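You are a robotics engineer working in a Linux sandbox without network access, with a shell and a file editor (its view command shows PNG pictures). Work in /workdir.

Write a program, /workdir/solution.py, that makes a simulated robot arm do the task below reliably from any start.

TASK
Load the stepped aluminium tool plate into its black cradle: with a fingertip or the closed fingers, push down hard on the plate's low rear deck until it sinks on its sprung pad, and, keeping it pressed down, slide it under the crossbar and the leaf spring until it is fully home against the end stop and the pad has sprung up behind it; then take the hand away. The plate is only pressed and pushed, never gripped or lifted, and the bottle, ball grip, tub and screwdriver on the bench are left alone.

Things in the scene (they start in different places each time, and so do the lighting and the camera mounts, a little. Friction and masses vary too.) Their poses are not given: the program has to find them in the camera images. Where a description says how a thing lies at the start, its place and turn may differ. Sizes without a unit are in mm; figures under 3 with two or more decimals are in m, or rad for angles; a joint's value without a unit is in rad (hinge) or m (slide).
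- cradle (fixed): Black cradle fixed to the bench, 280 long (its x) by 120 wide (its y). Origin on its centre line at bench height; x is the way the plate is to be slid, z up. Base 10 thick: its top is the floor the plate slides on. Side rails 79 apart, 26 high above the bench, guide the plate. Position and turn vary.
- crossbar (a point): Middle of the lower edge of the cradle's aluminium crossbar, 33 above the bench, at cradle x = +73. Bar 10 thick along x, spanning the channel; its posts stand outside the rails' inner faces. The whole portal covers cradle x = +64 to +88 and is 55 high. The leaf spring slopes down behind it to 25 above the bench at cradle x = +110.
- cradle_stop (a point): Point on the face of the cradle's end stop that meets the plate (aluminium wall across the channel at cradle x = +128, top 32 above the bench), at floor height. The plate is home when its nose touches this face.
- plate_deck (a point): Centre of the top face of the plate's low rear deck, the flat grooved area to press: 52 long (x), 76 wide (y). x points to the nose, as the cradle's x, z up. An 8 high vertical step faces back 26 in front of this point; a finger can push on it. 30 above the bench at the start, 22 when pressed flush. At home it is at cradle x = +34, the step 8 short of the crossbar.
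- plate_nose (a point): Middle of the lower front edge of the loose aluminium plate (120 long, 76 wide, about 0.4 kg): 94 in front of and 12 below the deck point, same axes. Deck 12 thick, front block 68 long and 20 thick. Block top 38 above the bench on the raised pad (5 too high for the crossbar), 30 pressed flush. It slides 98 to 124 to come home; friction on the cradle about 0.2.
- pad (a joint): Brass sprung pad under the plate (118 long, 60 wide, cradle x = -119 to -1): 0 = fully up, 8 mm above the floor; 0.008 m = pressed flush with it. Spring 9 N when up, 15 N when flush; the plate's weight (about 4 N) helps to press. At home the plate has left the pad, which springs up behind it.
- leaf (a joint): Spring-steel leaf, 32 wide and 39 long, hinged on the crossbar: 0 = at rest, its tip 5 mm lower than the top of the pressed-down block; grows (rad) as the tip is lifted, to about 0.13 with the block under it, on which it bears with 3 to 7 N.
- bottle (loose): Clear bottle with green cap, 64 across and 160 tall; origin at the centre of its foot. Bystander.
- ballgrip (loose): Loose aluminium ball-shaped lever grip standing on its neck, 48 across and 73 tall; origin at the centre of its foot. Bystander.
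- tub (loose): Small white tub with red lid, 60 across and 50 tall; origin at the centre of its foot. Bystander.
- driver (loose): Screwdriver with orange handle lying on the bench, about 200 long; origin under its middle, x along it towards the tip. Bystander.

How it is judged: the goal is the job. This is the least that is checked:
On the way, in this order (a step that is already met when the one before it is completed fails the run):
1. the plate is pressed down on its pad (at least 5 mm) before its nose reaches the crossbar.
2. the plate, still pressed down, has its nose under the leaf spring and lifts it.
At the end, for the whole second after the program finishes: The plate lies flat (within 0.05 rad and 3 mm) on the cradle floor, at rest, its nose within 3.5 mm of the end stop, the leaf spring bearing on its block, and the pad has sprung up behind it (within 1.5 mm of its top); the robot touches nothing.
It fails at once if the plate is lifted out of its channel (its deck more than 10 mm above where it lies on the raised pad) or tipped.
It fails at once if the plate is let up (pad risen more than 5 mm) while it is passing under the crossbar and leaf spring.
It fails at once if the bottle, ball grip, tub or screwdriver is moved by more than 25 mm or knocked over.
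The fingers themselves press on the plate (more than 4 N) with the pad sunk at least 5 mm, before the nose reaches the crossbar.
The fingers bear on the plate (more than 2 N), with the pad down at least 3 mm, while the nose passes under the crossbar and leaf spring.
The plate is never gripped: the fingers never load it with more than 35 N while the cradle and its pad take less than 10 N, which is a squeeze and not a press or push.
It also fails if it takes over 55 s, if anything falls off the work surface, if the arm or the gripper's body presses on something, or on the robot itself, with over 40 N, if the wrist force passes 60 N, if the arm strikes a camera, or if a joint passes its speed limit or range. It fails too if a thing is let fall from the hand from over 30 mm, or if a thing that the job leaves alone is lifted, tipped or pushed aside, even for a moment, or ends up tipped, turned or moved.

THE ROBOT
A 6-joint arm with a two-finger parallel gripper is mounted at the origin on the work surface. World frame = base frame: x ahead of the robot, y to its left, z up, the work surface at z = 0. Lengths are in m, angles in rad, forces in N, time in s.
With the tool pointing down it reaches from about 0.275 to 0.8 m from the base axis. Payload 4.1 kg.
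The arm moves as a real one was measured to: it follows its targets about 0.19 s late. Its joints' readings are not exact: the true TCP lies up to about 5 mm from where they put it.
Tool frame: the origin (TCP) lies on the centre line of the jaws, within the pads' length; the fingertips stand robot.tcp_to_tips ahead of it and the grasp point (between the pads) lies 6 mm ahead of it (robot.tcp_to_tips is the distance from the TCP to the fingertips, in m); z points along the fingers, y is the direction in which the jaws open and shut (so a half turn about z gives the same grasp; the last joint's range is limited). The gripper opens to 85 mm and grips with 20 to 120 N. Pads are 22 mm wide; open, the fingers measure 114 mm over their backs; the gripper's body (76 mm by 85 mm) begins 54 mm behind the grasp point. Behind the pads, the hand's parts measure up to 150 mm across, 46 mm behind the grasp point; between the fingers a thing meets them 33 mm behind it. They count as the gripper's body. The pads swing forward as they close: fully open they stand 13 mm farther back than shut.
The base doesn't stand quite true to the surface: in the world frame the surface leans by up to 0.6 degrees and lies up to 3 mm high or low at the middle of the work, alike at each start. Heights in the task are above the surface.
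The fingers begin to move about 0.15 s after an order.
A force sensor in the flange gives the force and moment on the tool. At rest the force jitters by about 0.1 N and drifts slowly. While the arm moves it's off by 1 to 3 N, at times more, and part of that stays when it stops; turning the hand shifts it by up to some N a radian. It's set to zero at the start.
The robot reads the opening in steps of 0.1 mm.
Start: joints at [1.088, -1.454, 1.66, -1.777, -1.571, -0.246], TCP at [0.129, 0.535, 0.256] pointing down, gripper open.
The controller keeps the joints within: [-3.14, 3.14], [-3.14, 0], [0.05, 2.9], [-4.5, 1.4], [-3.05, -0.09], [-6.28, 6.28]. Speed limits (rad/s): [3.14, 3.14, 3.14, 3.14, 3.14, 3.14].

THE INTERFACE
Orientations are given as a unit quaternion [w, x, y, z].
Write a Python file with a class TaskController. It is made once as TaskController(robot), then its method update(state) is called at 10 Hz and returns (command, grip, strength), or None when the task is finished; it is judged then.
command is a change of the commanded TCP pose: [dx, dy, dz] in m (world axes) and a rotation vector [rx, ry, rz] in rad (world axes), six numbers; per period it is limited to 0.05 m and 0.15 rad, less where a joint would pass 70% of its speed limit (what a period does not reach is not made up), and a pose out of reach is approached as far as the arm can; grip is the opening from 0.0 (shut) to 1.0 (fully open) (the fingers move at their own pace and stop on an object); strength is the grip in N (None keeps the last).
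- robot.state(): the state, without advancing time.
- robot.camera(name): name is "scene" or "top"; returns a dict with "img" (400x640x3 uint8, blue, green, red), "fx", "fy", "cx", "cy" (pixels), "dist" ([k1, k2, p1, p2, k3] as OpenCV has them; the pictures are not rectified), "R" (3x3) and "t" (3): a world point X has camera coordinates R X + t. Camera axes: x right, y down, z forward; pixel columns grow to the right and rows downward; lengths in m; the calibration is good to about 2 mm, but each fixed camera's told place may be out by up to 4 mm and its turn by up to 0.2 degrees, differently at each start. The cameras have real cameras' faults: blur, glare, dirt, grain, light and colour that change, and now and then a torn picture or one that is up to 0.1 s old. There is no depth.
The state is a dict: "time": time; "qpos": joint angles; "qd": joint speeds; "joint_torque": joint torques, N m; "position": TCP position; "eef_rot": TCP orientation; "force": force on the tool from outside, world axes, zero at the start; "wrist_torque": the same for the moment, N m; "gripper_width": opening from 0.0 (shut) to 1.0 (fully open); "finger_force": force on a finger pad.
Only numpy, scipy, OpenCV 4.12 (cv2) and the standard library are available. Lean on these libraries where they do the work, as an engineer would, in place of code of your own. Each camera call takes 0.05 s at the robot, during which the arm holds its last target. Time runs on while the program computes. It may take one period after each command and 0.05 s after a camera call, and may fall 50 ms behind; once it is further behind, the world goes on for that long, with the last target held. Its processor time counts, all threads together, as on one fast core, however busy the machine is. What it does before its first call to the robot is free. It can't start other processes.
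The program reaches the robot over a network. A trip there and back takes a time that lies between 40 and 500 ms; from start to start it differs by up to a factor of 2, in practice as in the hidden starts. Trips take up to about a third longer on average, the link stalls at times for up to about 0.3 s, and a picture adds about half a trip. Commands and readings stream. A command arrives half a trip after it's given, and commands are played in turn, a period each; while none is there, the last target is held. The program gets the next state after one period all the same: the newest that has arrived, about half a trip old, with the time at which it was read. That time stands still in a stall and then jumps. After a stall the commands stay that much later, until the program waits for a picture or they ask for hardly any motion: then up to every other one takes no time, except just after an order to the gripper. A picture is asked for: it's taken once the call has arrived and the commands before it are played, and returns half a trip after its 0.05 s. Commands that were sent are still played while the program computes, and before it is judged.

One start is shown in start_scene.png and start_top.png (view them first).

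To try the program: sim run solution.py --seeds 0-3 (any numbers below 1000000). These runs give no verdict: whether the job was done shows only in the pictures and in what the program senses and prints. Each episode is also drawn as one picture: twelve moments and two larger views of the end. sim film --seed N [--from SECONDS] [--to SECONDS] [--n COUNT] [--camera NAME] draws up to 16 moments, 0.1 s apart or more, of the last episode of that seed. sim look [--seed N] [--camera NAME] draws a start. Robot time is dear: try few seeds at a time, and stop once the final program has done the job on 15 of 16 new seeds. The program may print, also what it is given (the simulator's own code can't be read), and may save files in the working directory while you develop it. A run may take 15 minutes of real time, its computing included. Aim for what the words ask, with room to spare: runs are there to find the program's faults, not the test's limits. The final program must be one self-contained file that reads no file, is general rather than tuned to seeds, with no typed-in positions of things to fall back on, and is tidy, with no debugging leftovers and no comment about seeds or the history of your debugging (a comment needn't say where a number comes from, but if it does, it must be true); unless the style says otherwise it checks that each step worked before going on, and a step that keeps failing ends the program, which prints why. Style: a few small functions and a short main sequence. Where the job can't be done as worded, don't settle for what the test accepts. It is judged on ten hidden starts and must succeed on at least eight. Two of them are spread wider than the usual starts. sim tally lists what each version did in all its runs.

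View /workdir/start_scene.png

View /workdir/start_top.png

```bash
cd /workdir; ls -la; sim --help; sim run --help; sim look --help; sim film --help; nproc; python3 -c "import cv2,scipy;print(cv2.__version__,scipy.__version__)"
```

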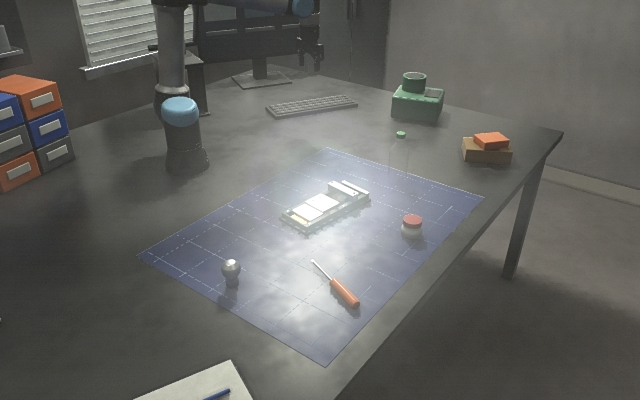

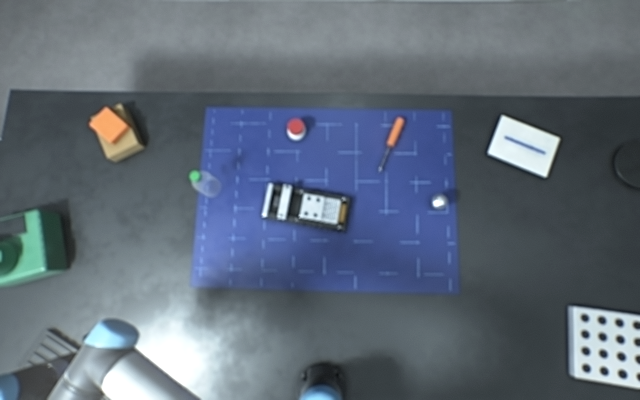

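```text
total 612
drwxr-xr-x  3 agent agent   4096 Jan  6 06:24 .
drwxr-xr-x 23 root  root    4096 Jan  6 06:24 ..
drwxr-xr-x  2 agent agent   4096 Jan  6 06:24 pics
-rw-r--r--  1 agent agent 321329 Jan  1  1970 start_scene.png
-rw-r--r--  1 agent agent 287325 Jan  1  1970 start_top.png
usage: sim [-h] {run,look,film,tally} ...

positional arguments:
  {run,look,film,tally}

options:
  -h, --help            show this help message and exit
usage: sim run [-h] [--seeds SEEDS] [--film] program

positional arguments:
  program

options:
  -h, --help     show this help message and exit
  --seeds SEEDS
  --film
usage: sim look [-h] [--seed SEED] [--camera CAMERA]

options:
  -h, --help       show this help message and exit
  --seed SEED
  --camera CAMERA
usage: sim film [-h] [--seed SEED] [--from START] [--to STOP] [--n N]
                [--camera CAMERA]

options:
  -h, --help       show this help message and exit
  --seed SEED
  --from START
  --to STOP
  --n N
  --camera CAMERA
4
4.12.0 1.16.1
```

```bash
cd /workdir; mkdir -p data; cat > cap.py <<'E'
import pickle,time,numpy as np,os
class TaskController:
    def __init__(s,robot):
        s.r=robot
        d={'state':robot.state(),'top':[],'scene':[]}
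        print([a for a in dir(robot) if not a.startswith('_')], robot.tcp_to_tips)
        for i in range(3):
            for n in('top','scene'):
                d[n].append(robot.camera(n)); print(robot.state()['time'],end=' ')
        print(d['state'])
        for n in('top','scene'): print({k:v for k,v in d[n][0].items() if k!='img'})
        k=len(os.listdir('/workdir/data'))
        pickle.dump(d,open('/workdir/data/c%02d.pkl'%k,'wb'))
    def update(s,st): return None
E
sim run cap.py --seeds 0-1; ls data pics; sim look --seed 5 --camera top; ls pics
```

```text
seed 0: ran (3.43 s)
  peaks (forces smoothed over 0.04 s; joint_speed as a share of its limit): {'wrist_N': 0.02, 'joint_speed': 0.0}
  printed:
    ['IKError', 'camera', 'state', 'tcp_to_tips'] 0.025
    0.2417 0.5917 0.9167 1.2833 1.625 2.0333 {'time': 0.0, 'qpos': array([ 1.087872, -1.453512,  1.660044, -1.777284, -1.5708  , -0.246168]), 'qd': array([ 0.00052533, -0.00028362, -0.00064846, -0.00094296, -0.00075517,
           -0.0001815 ]), 'joint_torque': array([ 1.96824998e-01, -2.79361568e+01, -2.26513290e+01, -2.53639338e+00,
            8.86925218e-03,  1.16230521e-02]), 'position': array([0.12901575, 0.53461707, 0.25628965]), 'eef_rot': array([ 1.07309386e-05,  7.85668721e-01,  6.18647445e-01, -1.94791235e-05]), 'force': array([0., 0., 0.]), 'wrist_torque': array([-3.19994724e-05, -4.50242800e-04,  2.72356552e-04]), 'finger_force': 0.0, 'gripper_width': 0.9993793911007026}
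    {'fx': 365.2888888888889, 'fy': 365.2888888888889, 'cx': 319.5, 'cy': 199.5, 'dist': array([-0.05,  0.06,  0.  ,  0.  ,  0.  ]), 'R': array([[-0.02366752, -0.99971924,  0.00113229],
           [-0.97538915,  0.02284314, -0.2193039 ],
           [ 0.21921646, -0.0062948 , -0.97565594]]), 't': array([0.00757732, 0.58397042, 1.0695437 ])}
    {'fx': 509.1, 'fy': 509.1, 'cx': 317.3, 'cy': 206.6, 'dist': array([-0.0003,  0.    ,  0.    ,  0.    ,  0.    ]), 'R': array([[ 0.80886736,  0.58797737,  0.00402516],
           [ 0.31735889, -0.43080022, -0.84480442],
           [-0.49499184,  0.68461214, -0.53506008]]), 't': array([-0.47124204, -0.13471941,  1.80271804])}
seed 1: ran (2.83 s)
  peaks (forces smoothed over 0.04 s; joint_speed as a share of its limit): {'wrist_N': 0.02, 'joint_speed': 0.0}
  printed:
    ['IKError', 'camera', 'state', 'tcp_to_tips'] 0.025
    0.1833 0.4417 0.6917 0.9333 1.1917 1.4583 {'time': 0.0, 'qpos': array([ 1.087908, -1.453488,  1.660008, -1.77732 , -1.570788, -0.246084]), 'qd': array([-0.00021626,  0.00023915, -0.00049029, -0.00054127,  0.00130843,
            0.00075421]), 'joint_torque': array([ 2.03106637e-01, -2.79741419e+01, -2.26369922e+01, -2.53209153e+00,
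            4.08790855e-02,  2.70113491e-02]), 'position': array([0.12900455, 0.53464348, 0.25629786]), 'eef_rot': array([-4.55042529e-06,  7.85683568e-01,  6.18628588e-01, -2.48373497e-08]), 'force': array([0., 0., 0.]), 'wrist_torque': array([0.00521857, 0.00347885, 0.00196641]), 'finger_force': 0.0, 'gripper_width': 0.9993793911007026}
    {'fx': 365.2888888888889, 'fy': 365.2888888888889, 'cx': 319.5, 'cy': 199.5, 'dist': array([-0.05,  0.06,  0.  ,  0.  ,  0.  ]), 'R': array([[-0.03961369, -0.99920126, -0.0052528 ],
           [-0.9731504 ,  0.0397727 , -0.22670781],
           [ 0.22673565, -0.00386897, -0.97394865]]), 't': array([0.02980845, 0.58184251, 1.09043886])}
    {'fx': 509.1, 'fy': 509.1, 'cx': 317.3, 'cy': 206.6, 'dist': array([-0.0003,  0.    ,  0.    ,  0.    ,  0.    ]), 'R': array([[ 0.81351981,  0.58145122,  0.01000039],
           [ 0.3043395 , -0.41102787, -0.85932157],
           [-0.49554313,  0.70211863, -0.51133789]]), 't': array([-0.4775905 , -0.12612971,  1.79897536])}
2 run
data:
c00.pkl
c01.pkl

pics:
picture: /workdir/pics/look_1.png
look_1.png
```

```bash
cd /workdir; sed -i '/print(/d' cap.py; sed -i 's/^            for n in(.top.,.scene.):$/&\n                d[n].append(robot.camera(n))/' cap.py; cat cap.py; sim run cap.py --seeds 2-11 | grep seed; cat > mont.py <<'E'
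import pickle,glob,cv2,numpy as np
D=[pickle.load(open(f,'rb')) for f in sorted(glob.glob('data/c*.pkl'))]
for n in('top','scene'):
    ims=[d[n][0]['img'][60:340,120:540] for d in D]
    cv2.imwrite('m_%s.png'%n,np.vstack([np.hstack(ims[i:i+4]) for i in range(0,12,4)]))
E
python3 mont.py
```

View /workdir/m_top.png

View /workdir/m_scene.png

```text
import pickle,time,numpy as np,os
class TaskController:
    def __init__(s,robot):
        s.r=robot
        d={'state':robot.state(),'top':[],'scene':[]}
        for i in range(3):
            for n in('top','scene'):
                d[n].append(robot.camera(n))
        k=len(os.listdir('/workdir/data'))
        pickle.dump(d,open('/workdir/data/c%02d.pkl'%k,'wb'))
    def update(s,st): return None
seed 2: ran (3.44 s)
seed 3: ran (2.98 s)
seed 4: ran (3.1 s)
seed 5: ran (3.28 s)
seed 6: ran (3.54 s)
seed 7: ran (3.63 s)
seed 8: ran (3.19 s)
seed 9: ran (2.85 s)
seed 10: ran (3.71 s)
seed 11: ran (3.1 s)
```

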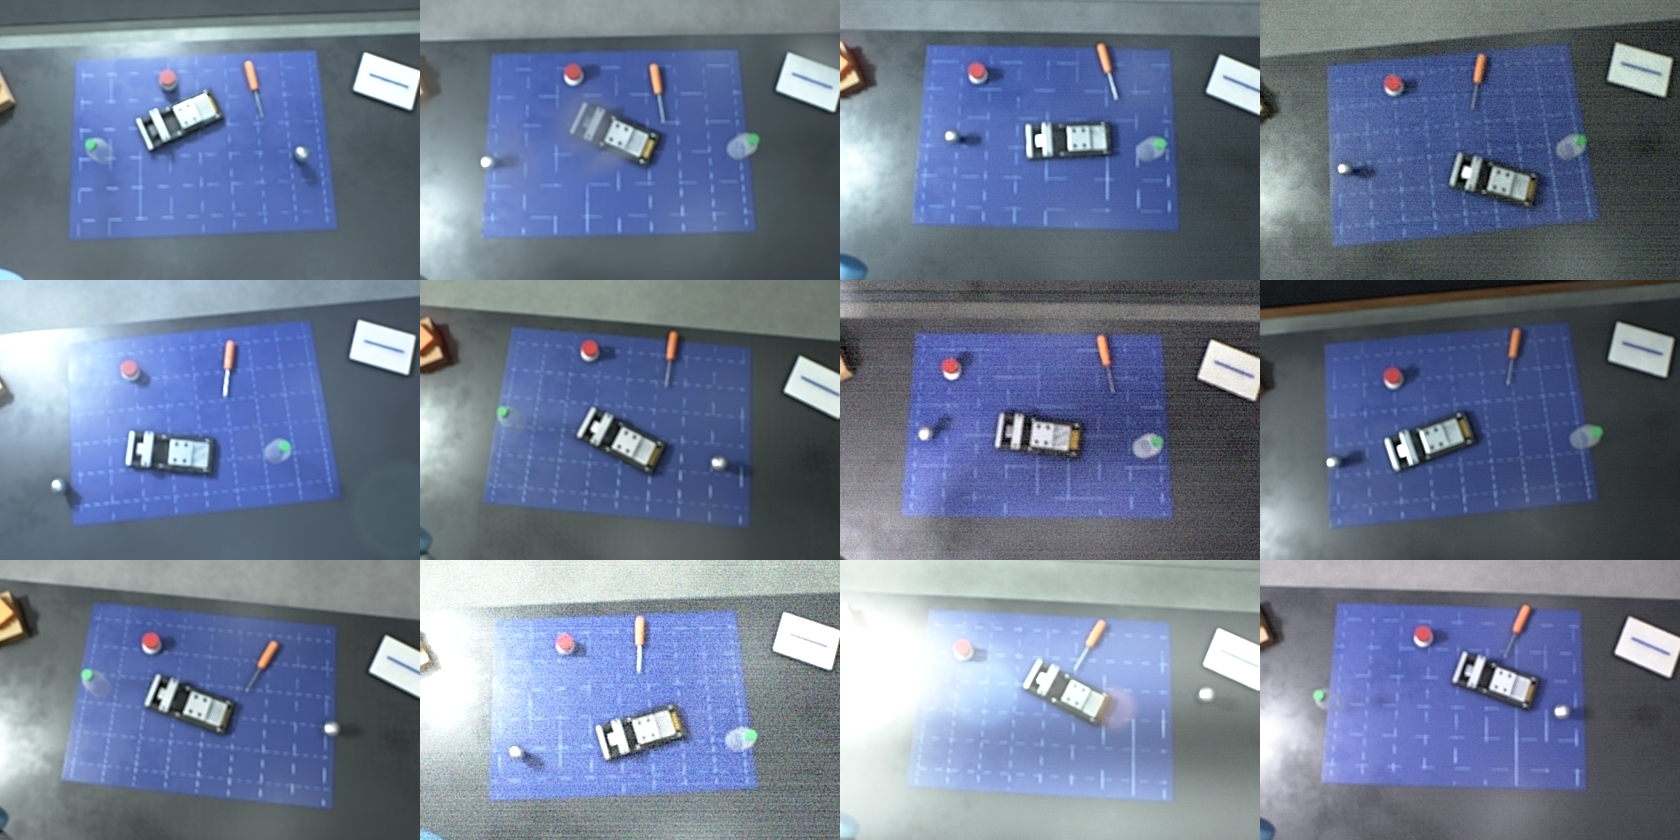

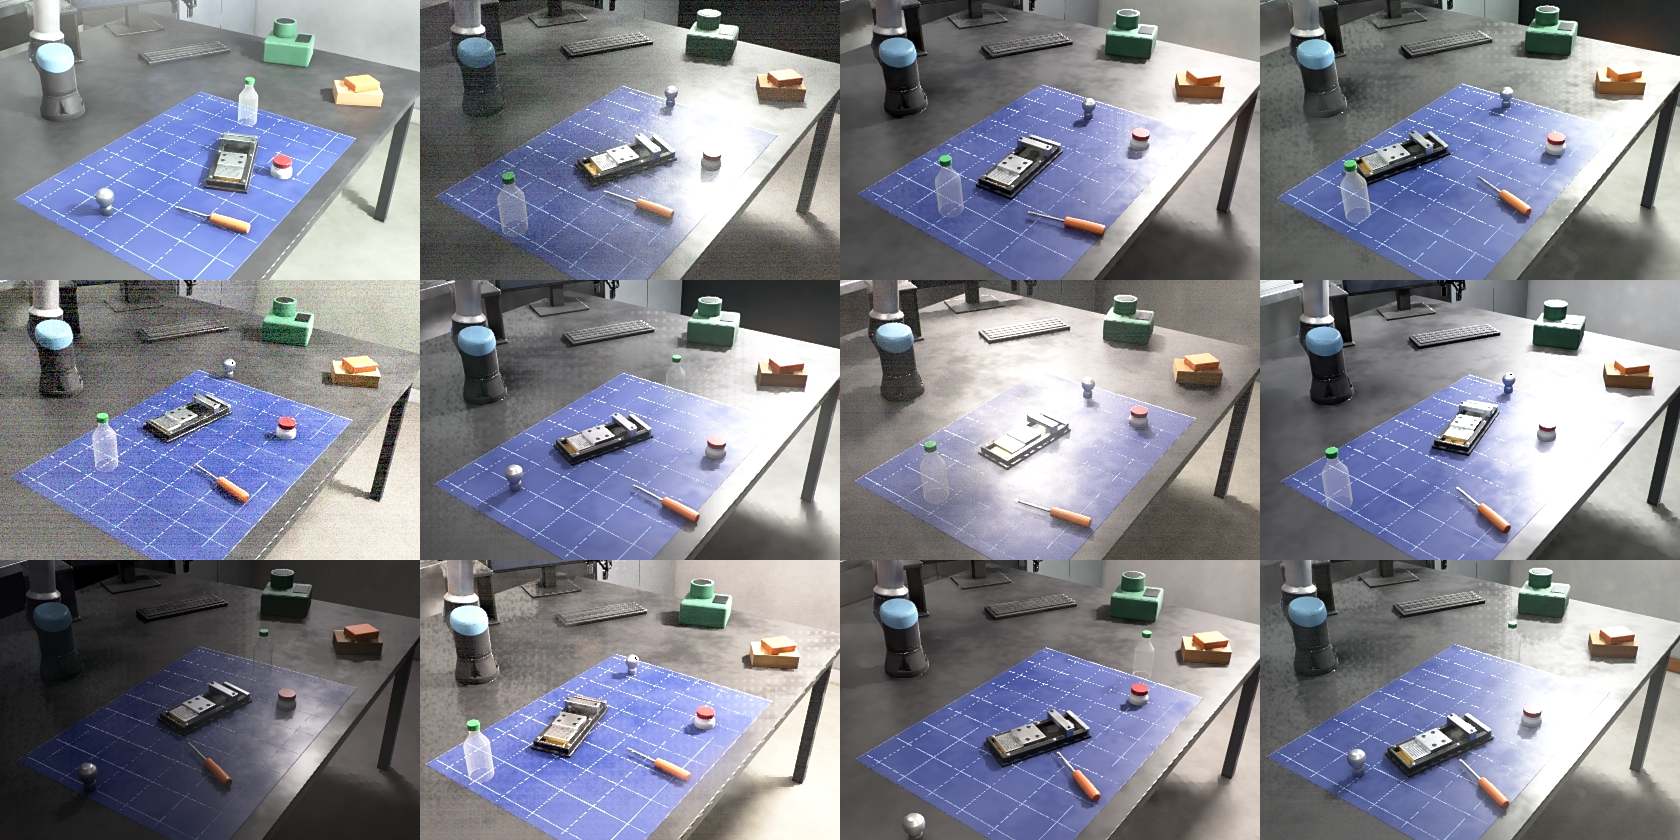

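```bash
cd /workdir; cat > z.py <<'E'
import pickle,glob,cv2,numpy as np
D=[pickle.load(open(f,'rb')) for f in sorted(glob.glob('data/c*.pkl'))]
ct=[(180,120),(195,133),(228,140),(235,178),(170,172),(200,160),(200,155),(170,160),(190,143),(222,172),(228,130),(236,120)]
cs=[(232,160),(205,160),(180,165),(140,155),(188,135),(183,157),(184,158),(206,146),(205,145),(150,165),(197,175),(178,180)]
for n,cc in(('top',ct),('scene',cs)):
    ims=[]
    for d,(x,y) in zip(D,cc):
        im=np.median([c['img'] for c in d[n]],0).astype(np.uint8)
        ims.append(cv2.resize(im[60+y-40:60+y+40,120+x-60:120+x+60],None,fx=5,fy=5,interpolation=cv2.INTER_CUBIC))
    cv2.imwrite('m_%s.png'%n,np.vstack([np.hstack(ims[i:i+3]) for i in range(0,12,3)]))
E
python3 z.py
```

View /workdir/m_top.png

View /workdir/m_scene.png

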